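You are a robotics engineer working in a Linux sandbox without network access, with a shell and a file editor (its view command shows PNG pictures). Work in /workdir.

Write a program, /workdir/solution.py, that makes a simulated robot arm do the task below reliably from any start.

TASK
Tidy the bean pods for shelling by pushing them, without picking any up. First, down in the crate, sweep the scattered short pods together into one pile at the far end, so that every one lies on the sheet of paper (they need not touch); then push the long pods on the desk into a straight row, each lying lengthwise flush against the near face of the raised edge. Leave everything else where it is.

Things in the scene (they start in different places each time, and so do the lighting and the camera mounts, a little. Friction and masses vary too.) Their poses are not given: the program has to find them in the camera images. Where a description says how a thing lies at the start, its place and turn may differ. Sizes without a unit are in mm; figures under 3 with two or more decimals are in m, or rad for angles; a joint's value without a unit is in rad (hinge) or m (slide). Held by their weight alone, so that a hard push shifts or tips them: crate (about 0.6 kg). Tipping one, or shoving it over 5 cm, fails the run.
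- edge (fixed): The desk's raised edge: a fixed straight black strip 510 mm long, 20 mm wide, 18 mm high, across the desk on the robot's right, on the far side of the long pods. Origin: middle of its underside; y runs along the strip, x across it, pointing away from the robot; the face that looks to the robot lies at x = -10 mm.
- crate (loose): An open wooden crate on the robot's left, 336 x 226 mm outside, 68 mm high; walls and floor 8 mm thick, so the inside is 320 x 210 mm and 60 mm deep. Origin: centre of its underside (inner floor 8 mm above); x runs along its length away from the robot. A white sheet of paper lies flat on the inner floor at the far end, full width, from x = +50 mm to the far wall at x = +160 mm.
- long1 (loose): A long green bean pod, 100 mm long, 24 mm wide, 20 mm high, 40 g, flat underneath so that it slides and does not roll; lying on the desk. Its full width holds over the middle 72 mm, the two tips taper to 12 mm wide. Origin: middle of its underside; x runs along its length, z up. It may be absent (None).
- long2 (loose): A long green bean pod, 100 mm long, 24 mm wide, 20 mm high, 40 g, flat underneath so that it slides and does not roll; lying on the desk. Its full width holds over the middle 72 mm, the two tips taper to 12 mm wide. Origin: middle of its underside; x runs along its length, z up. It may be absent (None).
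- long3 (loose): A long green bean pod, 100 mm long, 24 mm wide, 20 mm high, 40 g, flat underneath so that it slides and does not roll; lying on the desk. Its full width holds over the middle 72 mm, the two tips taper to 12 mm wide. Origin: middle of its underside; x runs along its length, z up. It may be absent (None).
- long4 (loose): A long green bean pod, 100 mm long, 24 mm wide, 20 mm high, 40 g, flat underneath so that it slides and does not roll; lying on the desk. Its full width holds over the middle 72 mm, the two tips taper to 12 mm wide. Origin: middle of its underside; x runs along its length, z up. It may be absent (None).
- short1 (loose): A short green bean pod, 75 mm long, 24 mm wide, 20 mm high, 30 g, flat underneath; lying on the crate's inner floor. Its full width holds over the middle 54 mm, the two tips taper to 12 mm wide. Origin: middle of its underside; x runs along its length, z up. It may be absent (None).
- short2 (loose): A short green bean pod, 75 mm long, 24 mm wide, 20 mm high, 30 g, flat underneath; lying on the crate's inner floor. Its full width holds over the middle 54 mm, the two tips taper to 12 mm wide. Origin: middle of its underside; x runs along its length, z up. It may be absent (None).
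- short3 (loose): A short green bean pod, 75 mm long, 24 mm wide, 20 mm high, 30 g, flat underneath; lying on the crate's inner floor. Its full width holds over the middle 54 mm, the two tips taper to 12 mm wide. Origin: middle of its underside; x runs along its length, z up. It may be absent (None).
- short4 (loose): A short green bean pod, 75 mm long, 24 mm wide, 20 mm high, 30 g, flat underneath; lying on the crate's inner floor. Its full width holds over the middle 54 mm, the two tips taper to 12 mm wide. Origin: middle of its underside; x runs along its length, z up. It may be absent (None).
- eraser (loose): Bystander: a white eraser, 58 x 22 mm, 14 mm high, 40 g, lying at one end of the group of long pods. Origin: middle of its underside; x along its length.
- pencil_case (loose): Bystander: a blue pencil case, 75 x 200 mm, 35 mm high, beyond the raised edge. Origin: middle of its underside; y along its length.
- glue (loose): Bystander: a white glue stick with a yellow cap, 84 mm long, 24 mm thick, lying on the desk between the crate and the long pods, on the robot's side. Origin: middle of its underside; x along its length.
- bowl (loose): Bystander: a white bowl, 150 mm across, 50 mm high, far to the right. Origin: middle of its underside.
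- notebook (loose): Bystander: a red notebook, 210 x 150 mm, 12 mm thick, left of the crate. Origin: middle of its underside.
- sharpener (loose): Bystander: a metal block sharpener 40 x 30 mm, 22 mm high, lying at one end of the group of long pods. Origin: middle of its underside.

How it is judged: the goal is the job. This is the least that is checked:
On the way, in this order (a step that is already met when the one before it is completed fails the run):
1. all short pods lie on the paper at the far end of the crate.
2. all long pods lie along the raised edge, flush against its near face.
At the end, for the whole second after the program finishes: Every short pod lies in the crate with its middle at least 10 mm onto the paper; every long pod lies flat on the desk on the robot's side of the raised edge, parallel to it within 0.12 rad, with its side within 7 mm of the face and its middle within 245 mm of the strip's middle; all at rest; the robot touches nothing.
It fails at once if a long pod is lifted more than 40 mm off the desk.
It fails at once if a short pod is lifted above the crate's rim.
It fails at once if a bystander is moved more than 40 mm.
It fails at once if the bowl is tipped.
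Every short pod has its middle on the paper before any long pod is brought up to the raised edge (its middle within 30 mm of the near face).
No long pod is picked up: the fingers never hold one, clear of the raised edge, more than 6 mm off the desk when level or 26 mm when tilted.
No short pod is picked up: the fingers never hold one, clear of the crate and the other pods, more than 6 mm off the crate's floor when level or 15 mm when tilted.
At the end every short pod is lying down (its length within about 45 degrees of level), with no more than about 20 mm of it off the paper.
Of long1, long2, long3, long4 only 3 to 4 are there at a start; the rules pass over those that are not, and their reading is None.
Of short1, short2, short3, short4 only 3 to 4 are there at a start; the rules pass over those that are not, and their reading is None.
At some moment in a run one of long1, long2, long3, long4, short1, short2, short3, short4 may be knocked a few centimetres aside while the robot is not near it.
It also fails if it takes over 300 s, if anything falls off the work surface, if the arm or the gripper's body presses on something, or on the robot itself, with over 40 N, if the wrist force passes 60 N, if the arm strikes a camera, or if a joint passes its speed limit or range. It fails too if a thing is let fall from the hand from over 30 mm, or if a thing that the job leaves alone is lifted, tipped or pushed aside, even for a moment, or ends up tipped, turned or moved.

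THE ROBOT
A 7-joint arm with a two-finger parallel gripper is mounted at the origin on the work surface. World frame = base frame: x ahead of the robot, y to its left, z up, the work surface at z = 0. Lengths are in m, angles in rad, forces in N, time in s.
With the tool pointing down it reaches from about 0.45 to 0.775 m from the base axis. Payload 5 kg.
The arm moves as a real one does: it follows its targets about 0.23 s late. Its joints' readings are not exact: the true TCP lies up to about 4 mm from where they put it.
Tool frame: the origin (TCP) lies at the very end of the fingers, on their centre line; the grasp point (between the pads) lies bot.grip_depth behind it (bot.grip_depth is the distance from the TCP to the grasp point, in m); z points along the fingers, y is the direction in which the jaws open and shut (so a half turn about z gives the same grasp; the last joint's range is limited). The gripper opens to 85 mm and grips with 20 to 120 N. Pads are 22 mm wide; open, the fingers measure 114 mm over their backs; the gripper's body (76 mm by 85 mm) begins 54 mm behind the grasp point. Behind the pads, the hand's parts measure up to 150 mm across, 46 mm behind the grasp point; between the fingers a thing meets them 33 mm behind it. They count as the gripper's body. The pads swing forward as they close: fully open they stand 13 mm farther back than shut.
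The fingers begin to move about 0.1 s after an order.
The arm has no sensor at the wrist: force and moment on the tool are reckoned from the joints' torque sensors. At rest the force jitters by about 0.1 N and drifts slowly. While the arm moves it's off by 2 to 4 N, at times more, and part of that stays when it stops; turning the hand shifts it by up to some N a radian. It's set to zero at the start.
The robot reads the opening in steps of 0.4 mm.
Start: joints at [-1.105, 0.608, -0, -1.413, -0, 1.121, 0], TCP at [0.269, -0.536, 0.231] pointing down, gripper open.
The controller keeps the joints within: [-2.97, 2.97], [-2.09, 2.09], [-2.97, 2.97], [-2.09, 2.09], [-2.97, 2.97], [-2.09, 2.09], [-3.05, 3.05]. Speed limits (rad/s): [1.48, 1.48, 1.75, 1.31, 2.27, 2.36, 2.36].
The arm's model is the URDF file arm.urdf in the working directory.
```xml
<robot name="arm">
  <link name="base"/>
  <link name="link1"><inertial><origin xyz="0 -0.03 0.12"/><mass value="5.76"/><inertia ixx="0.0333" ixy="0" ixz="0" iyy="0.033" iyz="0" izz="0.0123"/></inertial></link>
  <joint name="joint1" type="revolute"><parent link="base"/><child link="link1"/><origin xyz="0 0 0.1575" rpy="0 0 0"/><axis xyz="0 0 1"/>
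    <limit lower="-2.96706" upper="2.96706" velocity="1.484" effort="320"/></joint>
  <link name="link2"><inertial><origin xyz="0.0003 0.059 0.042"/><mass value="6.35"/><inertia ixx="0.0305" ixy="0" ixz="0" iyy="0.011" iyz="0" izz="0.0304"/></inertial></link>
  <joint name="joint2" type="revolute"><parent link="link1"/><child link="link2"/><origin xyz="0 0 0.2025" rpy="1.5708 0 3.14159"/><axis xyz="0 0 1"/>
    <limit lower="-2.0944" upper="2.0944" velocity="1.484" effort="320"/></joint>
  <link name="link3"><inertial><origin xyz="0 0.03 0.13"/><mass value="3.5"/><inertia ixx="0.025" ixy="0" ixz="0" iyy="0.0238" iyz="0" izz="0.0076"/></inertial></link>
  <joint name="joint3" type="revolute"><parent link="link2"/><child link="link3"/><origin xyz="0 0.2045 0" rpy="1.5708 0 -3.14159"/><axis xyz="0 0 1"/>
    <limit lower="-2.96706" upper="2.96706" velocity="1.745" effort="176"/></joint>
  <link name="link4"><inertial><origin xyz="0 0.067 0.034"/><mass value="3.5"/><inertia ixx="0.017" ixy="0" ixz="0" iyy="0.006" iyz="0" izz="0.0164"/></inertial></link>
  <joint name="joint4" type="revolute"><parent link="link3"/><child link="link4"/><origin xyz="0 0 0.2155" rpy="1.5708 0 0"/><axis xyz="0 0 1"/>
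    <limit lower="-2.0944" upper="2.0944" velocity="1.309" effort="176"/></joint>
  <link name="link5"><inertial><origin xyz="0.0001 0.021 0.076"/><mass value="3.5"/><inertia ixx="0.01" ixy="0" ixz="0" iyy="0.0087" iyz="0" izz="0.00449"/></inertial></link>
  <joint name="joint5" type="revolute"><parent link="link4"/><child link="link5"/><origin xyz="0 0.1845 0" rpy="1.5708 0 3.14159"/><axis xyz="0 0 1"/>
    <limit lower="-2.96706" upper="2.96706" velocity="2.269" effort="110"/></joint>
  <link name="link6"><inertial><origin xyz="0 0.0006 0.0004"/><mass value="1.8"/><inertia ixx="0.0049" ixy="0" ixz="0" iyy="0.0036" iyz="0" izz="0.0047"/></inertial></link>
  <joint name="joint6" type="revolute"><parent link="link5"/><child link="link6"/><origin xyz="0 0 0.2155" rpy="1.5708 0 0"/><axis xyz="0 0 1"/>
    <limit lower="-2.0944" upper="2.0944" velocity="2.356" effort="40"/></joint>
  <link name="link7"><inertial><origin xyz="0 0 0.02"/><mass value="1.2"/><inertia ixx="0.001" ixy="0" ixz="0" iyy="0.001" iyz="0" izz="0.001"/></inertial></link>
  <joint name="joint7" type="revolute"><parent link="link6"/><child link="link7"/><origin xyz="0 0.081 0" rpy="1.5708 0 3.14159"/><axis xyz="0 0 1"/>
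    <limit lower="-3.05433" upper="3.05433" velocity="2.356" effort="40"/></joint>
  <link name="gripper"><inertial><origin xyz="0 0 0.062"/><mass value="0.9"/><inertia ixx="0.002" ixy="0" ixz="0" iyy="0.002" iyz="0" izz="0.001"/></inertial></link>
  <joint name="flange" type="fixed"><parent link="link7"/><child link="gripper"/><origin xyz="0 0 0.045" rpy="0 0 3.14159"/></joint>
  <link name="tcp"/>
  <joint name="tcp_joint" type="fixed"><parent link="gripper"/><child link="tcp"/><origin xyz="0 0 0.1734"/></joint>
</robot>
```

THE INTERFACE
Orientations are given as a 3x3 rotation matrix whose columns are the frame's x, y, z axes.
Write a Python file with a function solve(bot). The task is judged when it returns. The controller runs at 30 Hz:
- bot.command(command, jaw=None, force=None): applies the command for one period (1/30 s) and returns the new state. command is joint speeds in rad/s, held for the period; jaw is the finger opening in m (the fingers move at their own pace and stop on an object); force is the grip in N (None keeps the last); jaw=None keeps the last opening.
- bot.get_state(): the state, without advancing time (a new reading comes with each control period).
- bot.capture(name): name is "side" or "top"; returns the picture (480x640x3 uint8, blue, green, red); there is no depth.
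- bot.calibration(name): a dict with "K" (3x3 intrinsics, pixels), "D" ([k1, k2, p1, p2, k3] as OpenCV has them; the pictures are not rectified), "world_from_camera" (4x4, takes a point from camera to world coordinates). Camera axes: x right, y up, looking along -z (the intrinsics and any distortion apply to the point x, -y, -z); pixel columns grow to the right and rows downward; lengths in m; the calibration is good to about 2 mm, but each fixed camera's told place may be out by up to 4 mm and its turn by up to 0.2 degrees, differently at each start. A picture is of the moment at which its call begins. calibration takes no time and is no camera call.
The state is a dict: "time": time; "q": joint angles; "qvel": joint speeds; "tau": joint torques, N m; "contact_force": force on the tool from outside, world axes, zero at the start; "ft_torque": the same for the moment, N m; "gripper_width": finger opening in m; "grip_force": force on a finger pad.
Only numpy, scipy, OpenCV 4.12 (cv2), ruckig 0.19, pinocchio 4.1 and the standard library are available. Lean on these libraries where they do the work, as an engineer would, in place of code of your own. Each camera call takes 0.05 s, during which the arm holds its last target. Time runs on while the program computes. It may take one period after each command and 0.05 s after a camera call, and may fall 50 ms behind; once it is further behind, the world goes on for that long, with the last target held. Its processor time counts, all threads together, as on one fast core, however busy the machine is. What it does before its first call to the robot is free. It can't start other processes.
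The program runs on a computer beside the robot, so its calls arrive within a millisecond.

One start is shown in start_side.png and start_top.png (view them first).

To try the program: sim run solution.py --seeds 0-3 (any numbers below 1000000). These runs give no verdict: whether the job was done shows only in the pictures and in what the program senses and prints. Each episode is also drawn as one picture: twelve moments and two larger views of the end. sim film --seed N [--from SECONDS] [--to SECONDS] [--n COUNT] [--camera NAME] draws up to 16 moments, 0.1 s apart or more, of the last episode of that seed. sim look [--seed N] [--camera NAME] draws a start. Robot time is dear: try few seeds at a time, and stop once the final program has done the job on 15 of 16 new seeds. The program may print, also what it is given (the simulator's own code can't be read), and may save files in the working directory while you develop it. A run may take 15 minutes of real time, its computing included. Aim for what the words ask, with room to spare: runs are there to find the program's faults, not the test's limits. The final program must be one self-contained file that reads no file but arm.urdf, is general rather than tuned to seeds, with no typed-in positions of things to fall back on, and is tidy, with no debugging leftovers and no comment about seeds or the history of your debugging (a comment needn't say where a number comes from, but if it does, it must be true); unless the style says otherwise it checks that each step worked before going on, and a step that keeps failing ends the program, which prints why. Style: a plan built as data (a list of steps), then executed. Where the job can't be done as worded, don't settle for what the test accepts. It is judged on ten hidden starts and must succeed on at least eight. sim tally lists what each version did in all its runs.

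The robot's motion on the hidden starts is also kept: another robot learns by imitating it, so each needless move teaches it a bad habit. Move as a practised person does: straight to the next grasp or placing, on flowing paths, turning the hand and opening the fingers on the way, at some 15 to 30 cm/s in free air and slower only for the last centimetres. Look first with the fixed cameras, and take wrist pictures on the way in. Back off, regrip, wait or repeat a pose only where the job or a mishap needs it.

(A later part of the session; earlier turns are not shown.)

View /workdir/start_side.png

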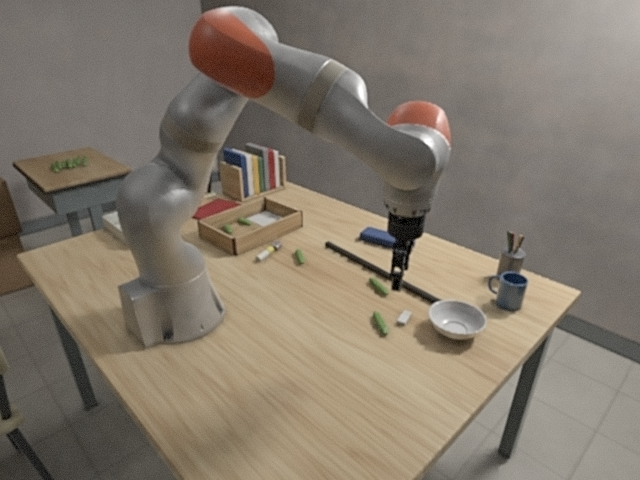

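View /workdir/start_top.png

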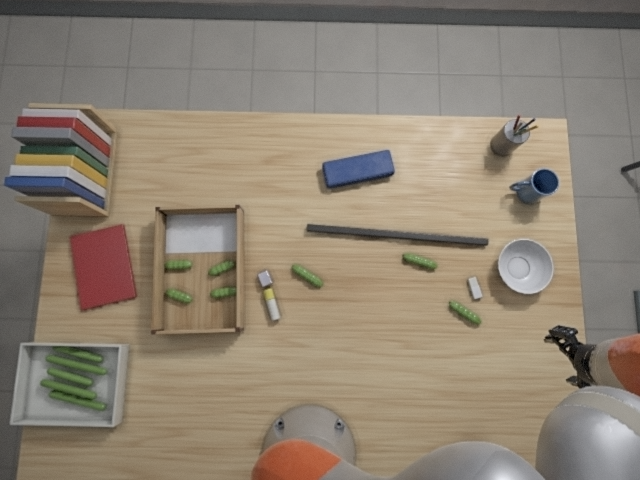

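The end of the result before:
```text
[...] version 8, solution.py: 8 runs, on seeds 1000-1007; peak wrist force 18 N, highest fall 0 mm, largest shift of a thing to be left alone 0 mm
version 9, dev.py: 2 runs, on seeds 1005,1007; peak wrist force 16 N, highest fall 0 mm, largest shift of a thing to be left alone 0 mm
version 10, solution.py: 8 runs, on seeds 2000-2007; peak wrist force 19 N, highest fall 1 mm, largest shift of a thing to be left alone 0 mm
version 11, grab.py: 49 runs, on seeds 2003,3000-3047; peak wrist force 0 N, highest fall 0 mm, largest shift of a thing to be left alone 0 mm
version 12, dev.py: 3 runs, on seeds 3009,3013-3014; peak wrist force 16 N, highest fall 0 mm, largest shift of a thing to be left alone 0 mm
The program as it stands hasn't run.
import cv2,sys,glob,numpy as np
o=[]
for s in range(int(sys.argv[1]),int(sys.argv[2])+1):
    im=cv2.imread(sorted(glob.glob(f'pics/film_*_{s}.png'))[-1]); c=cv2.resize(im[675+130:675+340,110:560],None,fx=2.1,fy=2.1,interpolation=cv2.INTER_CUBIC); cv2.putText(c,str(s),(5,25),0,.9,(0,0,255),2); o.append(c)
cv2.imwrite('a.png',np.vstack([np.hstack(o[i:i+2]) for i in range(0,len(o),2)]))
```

```bash
cd /workdir && sim run solution.py --seeds 4000-4007
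```

```bash
cd /workdir && sed -n 326,856p solution.py
```

```text
seed 4000: ran (28.64 s, 0.07 s of it while the program computed)
  peaks (forces smoothed over 0.04 s; joint_speed as a share of its limit): {'wrist_N': 15.84, 'joint_speed': 0.72}
  printed:
      0.0 s: sweep 1 short pod(s) onto the paper
      6.4 s: sweep 2 short pod(s) onto the paper
     10.5 s: push a long pod to the edge
     16.3 s: push a long pod to the edge
     21.1 s: push a long pod to the edge
     25.9 s: withdraw and check
    Done: the short pods are on the paper, and the long pods in a row along the edge.
seed 4001: ran (27.52 s, 0.39 s of it while the program computed)
  peaks (forces smoothed over 0.04 s; joint_speed as a share of its limit): {'wrist_N': 17.13, 'joint_speed': 0.62}
  printed:
      0.0 s: sweep 2 short pod(s) onto the paper
      7.0 s: sweep 2 short pod(s) onto the paper
     11.0 s: push a long pod to the edge
     15.1 s: shift a long pod
     17.9 s: push a long pod to the edge
     20.7 s: push a long pod to the edge
     24.8 s: withdraw and check
    Done: the short pods are on the paper, and the long pods in a row along the edge.
seed 4002: ran (30.02 s, 0.05 s of it while the program computed)
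  peaks (forces smoothed over 0.04 s; joint_speed as a share of its limit): {'wrist_N': 17.12, 'joint_speed': 0.58}
  printed:
      0.0 s: sweep 2 short pod(s) onto the paper
      6.6 s: sweep 1 short pod(s) onto the paper
      9.7 s: push a long pod to the edge
             a long pod is not where the plan has it: planning again
     11.8 s: push a long pod to the edge
     15.6 s: push a long pod to the edge
     19.4 s: push a long pod to the edge
     22.9 s: withdraw and check
             a long pod is out of place: planning again
     24.2 s: push a long pod to the edge
     27.1 s: withdraw and check
    Done: the short pods are on the paper, and the long pods in a row along the edge.
seed 4003: ran (27.5 s, 0.4 s of it while the program computed)
  peaks (forces smoothed over 0.04 s; joint_speed as a share of its limit): {'wrist_N': 17.41, 'joint_speed': 0.66}
  printed:
      0.0 s: sweep 1 short pod(s) onto the paper
      6.5 s: sweep 2 short pod(s) onto the paper
     10.7 s: push a long pod to the edge
     16.1 s: push a long pod to the edge
     19.2 s: shift a long pod
     21.1 s: push a long pod to the edge
     24.9 s: withdraw and check
    Done: the short pods are on the paper, and the long pods in a row along the edge.
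seed 4004: ran (33.03 s, 0.35 s of it while the program computed)
  peaks (forces smoothed over 0.04 s; joint_speed as a share of its limit): {'wrist_N': 16.62, 'joint_speed': 0.69}
  printed:
      0.0 s: sweep 2 short pod(s) onto the paper
      7.2 s: sweep 2 short pod(s) onto the paper
     11.5 s: shift a long pod
     14.6 s: push a long pod to the edge
     19.9 s: push a long pod to the edge
     24.2 s: shift a long pod
     26.1 s: push a long pod to the edge
     30.2 s: withdraw and check
    Done: the short pods are on the paper, and the long pods in a row along the edge.
seed 4005: ran (34.91 s, 0.64 s of it while the program computed)
  peaks (forces smoothed over 0.04 s; joint_speed as a share of its limit): {'wrist_N': 17.47, 'joint_speed': 0.68}
  printed:
      0.0 s: sweep 2 short pod(s) onto the paper
      7.6 s: sweep 1 short pod(s) onto the paper
     12.0 s: push a long pod to the edge
     18.3 s: push a long pod to the edge
     22.9 s: push a long pod to the edge
     28.3 s: push a long pod to the edge
     32.1 s: withdraw and check
    Done: the short pods are on the paper, and the long pods in a row along the edge.
seed 4006: ran (30.6 s, 0.07 s of it while the program computed)
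  peaks (forces smoothed over 0.04 s; joint_speed as a share of its limit): {'wrist_N': 19.16, 'joint_speed': 0.77}
  printed:
      0.0 s: sweep 2 short pod(s) onto the paper
      7.0 s: sweep 1 short pod(s) onto the paper
     10.4 s: push a long pod to the edge
     15.7 s: push a long pod to the edge
     20.1 s: push a long pod to the edge
     23.6 s: push a long pod to the edge
     27.9 s: withdraw and check
    Done: the short pods are on the paper, and the long pods in a row along the edge.
seed 4007: ran (28.16 s, 0.39 s of it while the program computed)
  peaks (forces smoothed over 0.04 s; joint_speed as a share of its limit): {'wrist_N': 18.26, 'joint_speed': 0.73}
  printed:
      0.0 s: sweep 2 short pod(s) onto the paper
      7.1 s: sweep 1 short pod(s) onto the paper
     10.2 s: push a long pod to the edge
     16.4 s: push a long pod to the edge
     19.8 s: push a long pod to the edge
     25.3 s: withdraw and check
    Done: the short pods are on the paper, and the long pods in a row along the edge.
seed 4000 drawn, picture: /workdir/pics/film_129_4000.png
seed 4001 drawn, picture: /workdir/pics/film_129_4001.png
seed 4002 drawn, picture: /workdir/pics/film_129_4002.png
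seed 4003 drawn, picture: /workdir/pics/film_129_4003.png
seed 4004 drawn, picture: /workdir/pics/film_129_4004.png
seed 4005 drawn, picture: /workdir/pics/film_129_4005.png
seed 4006 drawn, picture: /workdir/pics/film_129_4006.png
seed 4007 drawn, picture: /workdir/pics/film_129_4007.png
8 run
```

```text
        peaks = np.minimum(cv2.dilate(greenness, np.ones((15, 15), np.uint8)), 0.28)
        green = np.uint8((peaks > 0.11) & (greenness > 0.5 * peaks))
        green = cv2.morphologyEx(green, cv2.MORPH_CLOSE, np.ones((3, 3), np.uint8))
        poses = []
        for points in blobs(green, 5e-4):
            centre = points.mean(0)
            in_crate = box_distance(self.crate, CRATE_INNER, centre) == 0
            across, along = to_local(self.edge, centre)
            before_edge = -0.4 < across < 0.02 and abs(along) < EDGE_LENGTH / 2 + 0.15 and not in_crate
            clear = not camera.hidden(points[::5], spheres + (0, 0, 0, 0.004)).any()
            if clear and (in_crate if kind == "short" else before_edge):
                most = max(POD_COUNTS) if camera is self.top else 1
                poses += fit_pods(points + camera.offset, kind, camera.smear(centre), most)
        return poses, green

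    def map_bystanders(self, warmth):
        """Makes maps of the distance to any bystander, and to those tall enough to meet the knuckles."""
        everywhere = cell_points(np.ones(MAP_SHAPE, bool)).reshape(*MAP_SHAPE, 2)
        crate = box_distance(self.crate, CRATE_INNER + CRATE_WALL, everywhere)
        before_edge = to_local(self.edge, everywhere)
        desk = (crate > 0.012) & (strip_distance(before_edge) > 0.012) & (before_edge[..., 0] < 0.05)
        for pod in self.of_kind("long"):
            desk &= pod.distance(everywhere) > 0.005

        def distance_map(height, min_area):
            """Bystanders are paler or yellower than wood. Glare is pale too, but has no colourless core."""
            ratio = self.top.flatten(warmth, height)
            ratio /= np.median(ratio)
            pale = blobs(desk & (ratio < 0.6 * np.clip(desk_level(ratio), 0.65, 1)), min_area)
            yellow = blobs(desk & (ratio > 1.55), min_area)
            free = np.ones(MAP_SHAPE, np.uint8)
            for points in yellow + [points for points in pale if look_up(ratio, points).min() < 0.33]:
                free[tuple(np.rint((points - MAP_ORIGIN) / CELL).astype(int).T)] = 0
            return np.minimum(cv2.distanceTransform(free, cv2.DIST_L2, 5) * CELL, crate)

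        self.tall_distance = distance_map(BOWL_HEIGHT, 8e-3)
        self.bystander_distance = np.minimum(distance_map(POD_HEIGHT / 2, 2e-4), self.tall_distance)

    def align_side_camera(self, spheres):
        poses, _ = self.detect(self.side, self.side.colours()[2], "long", spheres)
        shifts = [pod.pose[:2] - pose[:2] for pod in self.of_kind("long") for pose in poses
                  if pod.is_near(pose, 0.025, 0.3)]
        if shifts:
            self.side.offset = np.median(shifts, axis=0)

    def glance(self, camera, spheres):
        """Takes one picture and updates the pods that are in view. A pod gone from view is marked lost."""
        greenness = camera.colours()[2]
        for kind in POD_LENGTH if camera is self.top else ["long"]:
            pods = self.of_kind(kind)
            poses, green = self.detect(camera, greenness, kind, spheres)
            gaps = np.array([[np.linalg.norm(pod.pose[:2] - pose[:2]) for pose in poses] for pod in pods])
            all_in_view = len(poses) == len(pods)
            found = {pods[i]: poses[j] for i, j in zip(*linear_sum_assignment(gaps ** 2))
                     if all_in_view or gaps[i, j] < 0.07}
            for pod in pods:
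                if pod in found and camera is self.top:
                    pod.pose, pod.seen, pod.lost = found[pod], True, False
                elif pod in found:
                    if not pod.is_near(found[pod], 0.009, 0.22):    # the side camera is the coarser one
                        pod.pose = found[pod]
                    pod.lost = False
                elif camera.sees(pod, spheres) and look_up(green, pod.spine() - camera.offset).mean() < 0.3:
                    pod.lost = True

    def zone(self, kind):
        """Points all over the ground on which pods of a kind may lie."""
        grid = np.array(list(itertools.product(np.linspace(-1, 1, 7), repeat=2)))
        if kind == "short":
            return to_world(self.crate, grid * CRATE_INNER)
        return to_world(self.edge, grid * (0.12, EDGE_LENGTH / 2 + 0.05) - (0.12, 0))

    def in_place(self, pod):
        """Whether a short pod lies wholly on the paper, or a long one flush along the raised edge."""
        if pod.kind == "short":
            return to_local(self.crate, pod.spine())[:, 0].min() - POD_RADIUS > PAPER_START
        across, along, angle = pose_to_local(self.edge, pod.pose)
        return (-POD_RADIUS - 0.003 < across < 0 and abs(wrap(angle - np.pi / 2, np.pi)) < 0.08
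                and abs(along) < EDGE_LENGTH / 2 - 0.03)


# ---------------------------------------------------------------- planning

# Routes are weighed in seconds of work, to which penalties for risk are added.
SHIFT_COST, FORBIDDEN = 3.5, 1000.0
HAND_MARGIN = 0.016         # the room wanted between the hand and a bystander


@dataclass
class Push:
    """A step: lower the fingers at the first hand pose of the path, and push along it."""
    name: str
    path: np.ndarray
    before: dict                    # pod -> the pose in which the step expects it
    after: dict                     # pod -> the pose in which the step leaves it
    seat: bool = False              # the push ends by feeling the pod meet the raised edge
    tight: bool = False             # there is little room where the fingers come down
    brushed: list = field(default_factory=list)         # other pods that the step may well shift
    neighbours: dict = field(default_factory=dict)      # pod in the row -> the pose to keep clear of

    @property
    def on_desk(self):
        return all(pod.kind == "long" for pod in self.before)

    def crowded_by(self, pod):
        """Whether a pod in the row has come nearer than was planned to the place this step fills."""
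        if pod not in self.neighbours:
            return False
        (place,) = self.after.values()
        planned, now = (np.linalg.norm(pose[:2] - place[:2]) for pose in (self.neighbours[pod], pod.pose))
        return now < min(planned - 0.009, POD_LENGTH["long"] + 0.03)


@dataclass
class Withdraw:
    """A step: move the arm out of the top camera's way, and check every pod."""
    name: str = "withdraw and check"


def lane_of(lead, local):
    """The lead pod and, in order, those ahead that it can be steered squarely onto."""
    lane = [lead]
    for pod in sorted(local, key=lambda pod: local[pod][0]):
        ahead, aside = local[pod][:2] - local[lane[-1]][:2]
        if ahead > 0 and abs(aside) < 0.026 + 0.25 * np.clip(ahead - 4 * POD_RADIUS, 0, 0.04):
            lane.append(pod)
    return lane


def lane_sweep(scene, lead, pods):
    """One sweep along the crate, from behind the lead pod, that gathers those ahead of it in its lane."""
    local = {pod: pose_to_local(scene.crate, pod.pose) for pod in pods}
    lane = lane_of(lead, local)
    crosswise = {pod: abs(np.sin(local[pod][2])) > 0.5 for pod in lane}
    depths = np.array([2 * POD_RADIUS if crosswise[pod] else POD_LENGTH["short"] for pod in lane])
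    if crosswise[lead]:
        y = local[lead][1]
        jaw, most_lean = np.interp(abs(y), (0.050, 0.060), (SHORT_JAW, 0.8 * SHORT_JAW)), 0.19
    else:
        jaw, most_lean, y = END_JAW, 0.35, min(to_local(scene.crate, lead.spine(2)), key=lambda end: end[0])[1]

    # Near a wall the wrist leans inward, so that the knuckles clear the rim, and the outer finger leads,
    # so that the pod does not swing out past it.
    toe_in = -np.sign(y) * np.interp(abs(y), (0.045, 0.058), (0, 0.2)) * crosswise[lead]
    rise = CRATE_RIM - CRATE_WALL - TIP_HEIGHT
    upright = CRATE_INNER - (0.020, KNUCKLE_REACH + jaw / 2) - 0.010
    limit = upright + most_lean * rise
    off_centre = np.clip(y, -limit[1], limit[1]) - y

    def hand(x, y):
        point = np.clip((x - PAD_HALF_WIDTH, y + off_centre), -limit, limit)
        lean = (np.clip(point, -upright, upright) - point) / rise
        return [*to_world(scene.crate, point), CRATE_WALL + TIP_HEIGHT, scene.crate[2] + toe_in,
                *rotate(lean, scene.crate[2]), jaw]

    def blocked(x):
        ahead = np.linspace(-STANDOFF - PAD_HALF_WIDTH, PAD_HALF_WIDTH, 4)
        aside = np.linspace(-1, 1, 9) * (jaw / 2 + FINGER_THICKNESS)
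        fingers = discs(np.array([hand(x, y)])[:, [0, 1, 3]], ahead, aside)
        return min(pod.distance(fingers).min() for pod in pods) < 0

    contact = local[lead][0]
    while contact > -CRATE_INNER[0] and blocked(contact):
        contact -= 0.002
    stop = np.clip(CRATE_INNER[0] - 0.018 - depths.sum(), max(PAPER_START, contact) + 0.012, 0.108)
    stations = [(contact - STANDOFF, y), (contact, y)]
    # The lead pod is steered into line with the next one, and the lane then to its side of the pile;
    # the less so, the farther the wall keeps the fingers from the pod's middle.
    skew = np.interp(abs(off_centre), (0.0, 0.008), (0.22, 0.05))
    if len(lane) > 1 and contact + 0.01 < (meet := local[lane[1]][0] - 3 * POD_RADIUS) < stop - 0.01:
        room = skew * (meet - contact)
        y += np.clip(local[lane[1]][1] - y, -room, room)
        stations.append((meet, y))
    room = 0.7 * skew * (stop - stations[-1][0])
    y += np.clip(np.copysign(POD_LENGTH["short"] / 2 + 0.0055, y) - y, -room, room)
    stations.append((stop, y))

    after = {pod: pose_to_world(scene.crate, np.array([x, y, np.pi / 2 if crosswise[pod] else 0.0]))
             for pod, x in zip(lane, stop + np.cumsum(depths) - depths / 2)}
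    brushed = [pod for pod in pods if pod not in lane and not scene.in_place(pod)
               and abs(local[pod][1] - np.interp(local[pod][0], *np.transpose(stations))) < 0.9 * POD_LENGTH["short"]]
    return Push(f"sweep {len(lane)} short pod(s) onto the paper", np.array([hand(*point) for point in stations]),
                {pod: pod.pose for pod in lane}, after, brushed=brushed,
                tight=contact - STANDOFF - PAD_HALF_WIDTH < -upright[0])


def plan_short_pods(scene):
    """Sweeps for the short pods that are off the paper; the lane nearest the long pods comes last."""
    pods, sweeps = scene.of_kind("short"), []
    while waiting := [pod for pod in pods if not scene.in_place(pod)]:
        lead = min(waiting, key=lambda pod: to_local(scene.crate, pod.pose[:2])[0])
        sweeps.append(lane_sweep(scene, lead, pods))
        pods = [pod for pod in pods if pod not in sweeps[-1].after]
    if len(sweeps) == 2 and not sweeps[0].brushed:
        sweeps.sort(key=lambda sweep: -to_local(scene.crate, sweep.path[0, :2])[1])
    return sweeps


def curves_to_edge(starts):
    """Pushes on a pod's side that end with it flush: a turn, a straight run, a turn and a run-in.

    Poses are in the edge's frame, and their angle is the heading of the push. The pod may also be
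    pushed a little askew, which the fingers' friction allows. Returns, for each curve, the index of
    its start, its poses, and its cost in seconds with penalties for tight turns and skew.
    """
    run_headings = np.append(np.radians(np.arange(-75, 76, 15)), np.nan)        # nan: keep the first heading
    grid = np.meshgrid(np.arange(len(starts)), run_headings, np.radians([-22, -11, 0, 11, 22]),
                       [0.075, 0.055, 0.035], indexing="ij")
    index, middle, skew, radius = (values.ravel() for values in grid)
    first = starts[index, 2]
    middle = np.where(np.isnan(middle), first, middle)
    run_in = 0.008

    def turn(begin, end):
        headings = begin[:, None] + (end - begin)[:, None] * np.linspace(0, 1, 7)
        course = unit(headings + skew[:, None] - np.pi / 2)
        return (course - course[:, :1]) * (radius * np.sign(end - begin))[:, None, None], headings

    (shift1, headings1), (shift2, headings2) = turn(first, middle), turn(middle, 0 * middle)
    rest = -POD_RADIUS - run_in - starts[index, 0] - shift1[:, -1, 0] - shift2[:, -1, 0]
    forward = np.cos(middle + skew)
    run = rest / np.maximum(forward, 0.1)
    turning = np.abs(middle - first) + np.abs(middle)
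    wrist_can = np.maximum(np.abs(first), np.abs(middle - first)) < 2.3
    usable = wrist_can & (forward > 0.1) & (run > -3 * run_in) & (run < 0.3)
    cramped, run = np.maximum(-run - run_in, 0), np.maximum(run, 0)
    arc1 = starts[index, None, :2] + shift1
    straight = arc1[:, -1:] + np.linspace(0.2, 0.8, 4)[:, None] * (run[:, None] * unit(middle + skew))[:, None]
    arc2 = (arc1[:, -1] + run[:, None] * unit(middle + skew))[:, None] + shift2
    flush = arc2[:, -1:] * (0, 1) + (-POD_RADIUS, 0)
    headings = np.hstack([headings1, np.repeat(middle[:, None], 4, 1), headings2, headings2[:, -1:]])
    poses = np.dstack([np.hstack([arc1, straight, arc2, flush]), headings])
    poses[..., 0] = np.minimum(poses[..., 0], -POD_RADIUS)
    cost = ((run + turning * radius) / PUSH_SPEED + 0.3 * turning + 5.0 * skew ** 2 + 1000 * cramped
            + turning * np.select([radius < 0.05, radius < 0.07], [3.0, 0.5]))
    return index[usable], poses[usable], cost[usable]


def hand_track(poses, reach, standoff=STANDOFF):
    """The hand's planar poses as it comes up to a pod and pushes it, from 'reach' behind its middle."""
    hand = poses.copy()
    hand[..., :2] -= reach * unit(poses[..., 2])
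    start = hand[..., :1, :].copy()
    start[..., :2] -= standoff * unit(start[..., 2])
    return np.concatenate([start, hand], -2)


@dataclass
class Stroke:
    """Planar poses, in the edge's frame, of a long pod and of the hand that pushes it; or a batch of such."""
    pod: np.ndarray         # the angle is square to the pod's length
    hand: np.ndarray
    jaw: np.ndarray | float


def clearance(scene, layer, points):
    """Looks up a distance map at points in the edge's frame."""
    return look_up(layer, to_world(scene.edge.astype(np.float32), points))


def knuckle_clearance(scene, hand, jaw):
    knuckles = discs(hand, [0], np.multiply.outer(jaw / 2 + KNUCKLE_REACH - POD_RADIUS, (-1, 1)))
    return clearance(scene, scene.tall_distance, knuckles).min(1) - POD_RADIUS - 0.002


def side_stroke(scene, poses):
    """A push with both fingertips on the pod's side; they stand closer if the knuckles lack room."""
    hand = hand_track(poses, POD_RADIUS + PAD_HALF_WIDTH)
    lacking = np.clip(HAND_MARGIN - knuckle_clearance(scene, hand, LONG_JAW), 0, 0.010)
    return Stroke(poses, hand, LONG_JAW - 2 * lacking)


def shifts(scene, pose):
    """Straight pushes that could free a long pod or bring it nearer its place; each a list of alternatives."""
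    def track(heading, skew, distance):
        points = pose[:2] + np.linspace(0, distance, 5)[:, None] * unit(heading + skew)
        return np.column_stack([points, np.full(5, heading)])

    for heading, distance in itertools.product(pose[2] + np.array([0, np.pi]), (0.014, 0.026, 0.04, 0.06, 0.085)):
        poses = track(heading, 0, distance)
        yield [Stroke(poses + (0, 0, np.pi / 2), hand_track(poses, POD_LENGTH["long"] / 2 + PAD_HALF_WIDTH), END_JAW)]
    for heading, skew, distance in itertools.product(pose[2] + np.array([-1, 1]) * np.pi / 2,
                                                     (-0.45, 0, 0.45), (0.03, 0.06)):
        poses = track(heading, skew, distance)
        # In a narrow gap the open fingers stand astride the pod, and the flat of the rear one pushes.
        astride = hand_track(poses, POD_RADIUS - LONG_JAW / 2, 0.009) + (0, 0, np.pi / 2)
        astride[:, :2] -= POD_RADIUS * np.tan(skew) * unit(heading + np.pi / 2)
        yield [side_stroke(scene, poses), Stroke(poses, astride, LONG_JAW)]


def shortfall(room, wanted):
    """Zero with the wanted room, one at a touch, and rising steeply beyond."""
    return (np.maximum(wanted - room, 0) / wanted) ** 2


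class Footprints:
    """The ground that hand and pod cover in each of a batch of strokes, as the centres of discs."""

    def __init__(self, scene, stroke):
        self.scene, self.stroke = scene, stroke
        self.pod = discs(stroke.pod, [0], np.linspace(-1, 1, 5) * (POD_LENGTH["long"] / 2 - POD_RADIUS))
        apart = np.multiply.outer(stroke.jaw + FINGER_THICKNESS, (-0.5, 0.5))
        self.fingers = discs(stroke.hand, [-0.005, 0.005], apart)

    def fixed_cost(self):
        """The penalty for coming near bystanders, the raised edge, or the inner limit of the arm's reach."""
        scene, stroke = self.scene, self.stroke
        pod = clearance(scene, scene.bystander_distance, self.pod) - POD_RADIUS
        hand = np.minimum(clearance(scene, scene.bystander_distance, self.fingers).min(1) - FINGER_RADIUS,
                          knuckle_clearance(scene, stroke.hand, stroke.jaw))
        strip = strip_distance(self.fingers).min(1) - FINGER_RADIUS
        reach = np.linalg.norm(discs(stroke.hand, [0], [0]) - to_local(scene.edge, np.zeros(2)), axis=-1).min(1)
        collides = (np.minimum(hand, strip) < 0.002) | (pod.min(1) < np.minimum(pod[:, :5].min(1) - 0.001, 0.002))
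        return (FORBIDDEN * collides + 40 * shortfall(pod.min(1), np.clip(pod[:, :5].min(1), 0.004, 0.018))
                + 40 * shortfall(hand, HAND_MARGIN) + 60 * shortfall(strip, 0.009)
                + 10 * shortfall(0.006 - POD_RADIUS - self.pod[..., 0].max(1), 0.005) + shortfall(reach - 0.38, 0.04))

    def pod_cost(self, other):
        """The penalty for coming near another long pod where it lies now."""
        other = Pod("long", pose_to_local(self.scene.edge, other.pose).astype(np.float32))
        pod, fingers = other.distance(self.pod) - POD_RADIUS, other.distance(self.fingers) - FINGER_RADIUS
        landing = fingers[:, :4].min(1)
        return (8 * shortfall(pod.min(1), np.clip(pod[:, :5].min(1), 0.004, 0.012))
                + 6 * shortfall(fingers.min(1), 0.010) + 12 * shortfall(landing, 0.012) + FORBIDDEN * (landing < 0))

    def row_extent(self):
        """How far along the edge each stroke reaches, within the strip of desk that the finished row takes up."""
        points = np.hstack([self.pod, self.fingers])
        aside = np.maximum(-POD_RADIUS - points[..., 0], 0) / (2 * POD_RADIUS + 0.006)
        reach = POD_RADIUS * (2 * np.sqrt(np.maximum(1 - aside ** 2, 0)) - 1)
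        return (np.where(aside < 1, points[..., 1] - reach, np.inf).min(1),
                np.where(aside < 1, points[..., 1] + reach, -np.inf).max(1))


class Routes:
    """The ways to bring one long pod to the edge: a curved push, if need be after straight shifts."""

    def __init__(self, scene, pod, placed, with_shifts):
        self.scene, self.pod = scene, pod
        self.others = [other for other in scene.of_kind("long") if other is not pod]
        # A lead-up is (its shifts, the pose it leaves the pod in, its costs).
        self.lead_ups = [((), pose_to_local(scene.edge, pod.pose), np.zeros(1 + len(self.others)))]
        if with_shifts:
            self.lead_ups += self.extend(self.lead_ups[0])
        self.add_curves()
        if with_shifts and self.shortlist(placed)[1].min(initial=FORBIDDEN) > 4 * SHIFT_COST:
            for lead_up in sorted(self.lead_ups[1:], key=self.crowding)[:3]:
                self.lead_ups += self.extend(lead_up)
            self.add_curves()

    def extend(self, lead_up):
        """The lead-ups that add one shift to the given one."""
        strokes, pose, costs = lead_up
        extended = []
        for alternatives in shifts(self.scene, pose):
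            penalties = np.vstack([self.penalties(Footprints(self.scene, stroke)) for stroke in alternatives])
            penalties[1:, 0] += 2
            best = penalties.sum(1).argmin()
            stroke, added = alternatives[best], penalties[best]
            added[0] += SHIFT_COST + 20 * np.linalg.norm(stroke.pod[-1, :2] - pose[:2])
            if added[0] < FORBIDDEN:
                extended.append(((*strokes, stroke), stroke.pod[-1] + (0, 0, np.pi / 2), costs + added))
        return extended

    def crowding(self, lead_up):
        """Low for a cheap lead-up that leaves the pod in the open."""
        _, pose, costs = lead_up
        room = clearance(self.scene, self.scene.bystander_distance, Pod("long", pose).spine())
        return costs[0] - 300 * np.minimum(room, 0.07).mean()

    def add_curves(self):
        """Lists the curved pushes, from either side of the pod, that can follow each lead-up."""
        starts = np.array([(x, y, wrap(angle + side * np.pi / 2))
                           for _, (x, y, angle), _ in self.lead_ups for side in (-1, 1)])
        index, poses, cost = curves_to_edge(starts)
        overhang = np.abs(poses[:, -1, 1]) + POD_LENGTH["long"] / 2 - EDGE_LENGTH / 2
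        kept = overhang < 0.015
        self.lead_up, self.poses, self.place = index[kept] // 2, poses[kept], poses[kept, -1, 1]
        self.costs, self.shortlists = np.array([costs for _, _, costs in self.lead_ups])[self.lead_up], {}
        if kept.any():
            stroke = side_stroke(self.scene, self.poses)
            footprints = Footprints(self.scene, stroke)
            self.costs += self.penalties(footprints)
            self.costs[:, 0] += cost[kept] + 2 * shortfall(-overhang[kept], 0.006) + 100 * (LONG_JAW - stroke.jaw)
            self.low, self.high = footprints.row_extent()

    def penalties(self, footprints):
        """For each stroke, the penalty from fixed things and then that from each of the other pods."""
        return np.column_stack([footprints.fixed_cost()] + [footprints.pod_cost(other) for other in self.others])

    def shortlist(self, lying):
        """The cheapest route to each place along the edge, and its cost, with some pods still lying about."""
        if lying not in self.shortlists:
            cost = self.costs @ [1, *(other in lying for other in self.others)]
            order = np.argsort(cost)
            _, firsts = np.unique(np.rint(self.place[order] / 0.005), return_index=True)
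            self.shortlists[lying] = order[firsts], cost[order[firsts]]
        return self.shortlists[lying]

    def step(self, name, stroke, lying):
        edge = self.scene.edge
        jaw = np.ravel(stroke.jaw)[0]
        path = np.array([(x, y, TIP_HEIGHT, yaw, 0, 0, jaw) for x, y, yaw in pose_to_world(edge, stroke.hand)])
        before, after = (pose_to_world(edge, stroke.pod[k]) + (0, 0, np.pi / 2) for k in (0, -1))
        fingers = to_world(edge, Footprints(self.scene, stroke).fingers[0, :4])
        room = np.min([look_up(self.scene.bystander_distance, fingers), strip_distance(to_local(edge, fingers))]
                      + [pod.distance(fingers) for pod in [Pod("long", before), *lying]]) - FINGER_RADIUS
        return Push(name, path, {self.pod: before}, {self.pod: after}, tight=room < 0.009)

    def steps(self, route, lying, neighbours):
        push = self.step("push a long pod to the edge", side_stroke(self.scene, self.poses[route]), lying)
        push.seat, push.neighbours = True, neighbours
        strokes = self.lead_ups[self.lead_up[route]][0]
        return [self.step("shift a long pod", stroke, lying) for stroke in strokes] + [push]


def best_row(routes, order, row, lying):
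    """Cost and routes for pushing the pods in 'order' into the sequence 'row', by dynamic programming."""
    half = POD_LENGTH["long"] / 2
    lists = [routes[pod].shortlist(lying | frozenset(order[order.index(pod) + 1:])) for pod in row]
    total, links = lists[0][1], []
    for k in range(1, len(row)):
        right, left = routes[row[k - 1]], routes[row[k]]
        i, j = lists[k - 1][0], lists[k][0]
        if order.index(row[k]) > order.index(row[k - 1]):
            gap = left.low[j] - (right.place[i] + half)[:, None]
        else:
            gap = left.place[j] - half - right.high[i][:, None]
        table = total[:, None] + 6 * shortfall(gap, 0.014)
        links.append(table.argmin(0))
        total = table.min(0) + lists[k][1]
    picks = [total.argmin()]
    for link in reversed(links):
        picks.insert(0, link[picks[0]])
    return total.min(), {pod: indices[pick] for pod, (indices, _), pick in zip(row, lists, picks)}


def row_plans(scene, waiting, hand_position, with_shifts):
    """The few cheapest choices of order, places and routes for the long pods, each as (cost, steps)."""
    placed = frozenset(scene.of_kind("long")) - frozenset(waiting)
    routes = {pod: Routes(scene, pod, placed, with_shifts) for pod in waiting}
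    if not all(len(routes[pod].place) for pod in waiting):
        return []
    along = {pod: to_local(scene.edge, pod.pose[:2])[1] for pod in waiting}
    rows = [row for row in itertools.permutations(waiting)
            if all(along[a] < along[b] + 0.1 for a, b in itertools.combinations(row, 2))]
    options = []
    for order in itertools.permutations(waiting):
        stops = np.array([hand_position] + [pod.pose[:2] for pod in order])
        travel_time = np.linalg.norm(np.diff(stops, axis=0), axis=1).sum() / TRAVEL_SPEED
        cost, choice = min((best_row(routes, order, row, placed) for row in rows), key=lambda best: best[0])
        options.append((cost + travel_time, order, choice))
    plans = []
    for cost, order, choice in sorted(options, key=lambda option: option[0])[:6]:
        steps, neighbours = [], {pod: pod.pose for pod in placed}
        for k, pod in enumerate(order):
            steps += routes[pod].steps(choice[pod], [*placed, *order[k + 1:]], dict(neighbours))
            neighbours.update(steps[-1].after)
        plans.append((cost, steps))
    return plans


def plan_long_pods(scene, arm, sweeps):
    """Pushes for the long pods that are not in the row, to follow the given sweeps in the crate."""
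    waiting = [pod for pod in scene.of_kind("long") if not scene.in_place(pod)]
    if not waiting:
        return []
    hand_position = (sweeps[-1].path[-1] if sweeps else arm.pose)[:2]
    plans = row_plans(scene, waiting, hand_position, with_shifts=False)
    if not plans or plans[0][0] > 2 * len(waiting) + SHIFT_COST:
        plans = row_plans(scene, waiting, hand_position, with_shifts=True)
    if not plans or plans[0][0] > FORBIDDEN:
        raise Failure("a long pod lies where it cannot be pushed without disturbing other things")
    swept = [Pod("short", pose) for sweep in sweeps for pose in sweep.after.values()]

    def total_cost(plan):
        """It saves a detour if the swept pods can be checked from where the first long pod is pushed."""
        cost, steps = plan
        spheres = arm.spheres_at(steps[0].path[0] + 0.04 * UP) + (0, 0, 0, 0.010)
        return cost + (0 if all(scene.top.sees(pod, spheres) for pod in swept) else SHIFT_COST)

    return min(plans, key=total_cost)[1]


def build_plan(scene, arm):
    """The list of steps that finishes the job from the scene as it is now known."""
    if any(pod.lost for pod in scene.pods):
        return [Withdraw("move aside to see the pods")]
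    sweeps = plan_short_pods(scene)
    return sweeps + plan_long_pods(scene, arm, sweeps) + [Withdraw()]


def plan_fault(scene, plan):
    """Why the steps still to come no longer fit the scene; None if they do."""
    pushes = [step for step in plan if isinstance(step, Push)]
    for pod in scene.pods:
        if pod.lost:
            return f"the place of a {pod.kind} pod is in doubt"
        expected = next((step.before[pod] for step in pushes if pod in step.before), None)
        if expected is None and not scene.in_place(pod):
            return f"a {pod.kind} pod is out of place"
        tolerance = (0.007, 0.15) if pod.kind == "long" else (0.012, 0.3)
        if expected is not None and not pod.is_near(expected, *tolerance):
            return f"a {pod.kind} pod is not where the plan has it"
        if expected is None and any(step.crowded_by(pod) for step in pushes):
            return "a long pod in the row has shifted into the next one's way"
    return None


# ---------------------------------------------------------------- moving

class Arm:
    """Follows hand poses, one for each control period."""
    WRIST_LENGTH = 0.2994           # from the wrist's centre to the TCP
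    SHOULDER_HEIGHT = 0.36
    MIN_WRIST_DISTANCE = 0.426      # from the shoulder, with the elbow just short of its limit
    FREE_JOINTS = [0, 1, 3, 4, 5, 6]    # the elbow is kept upright

    def __init__(self, bot):
        self.bot = bot
        self.model = pin.buildModelFromUrdf("arm.urdf")
        self.data = self.model.createData()
        self.tcp = self.model.getFrameId("tcp")
        self.state = bot.get_state()
        self.target = np.array(self.state["q"])
        jaw = self.state["gripper_width"]
        tool = self.forward(self.target)
        tip = tool.translation - self.pad_setback(jaw) * tool.rotation[:, 2]
        self.pose = np.array([*tip, np.arctan2(tool.rotation[1, 0], tool.rotation[0, 0]), 0, 0, jaw])

    @staticmethod
```

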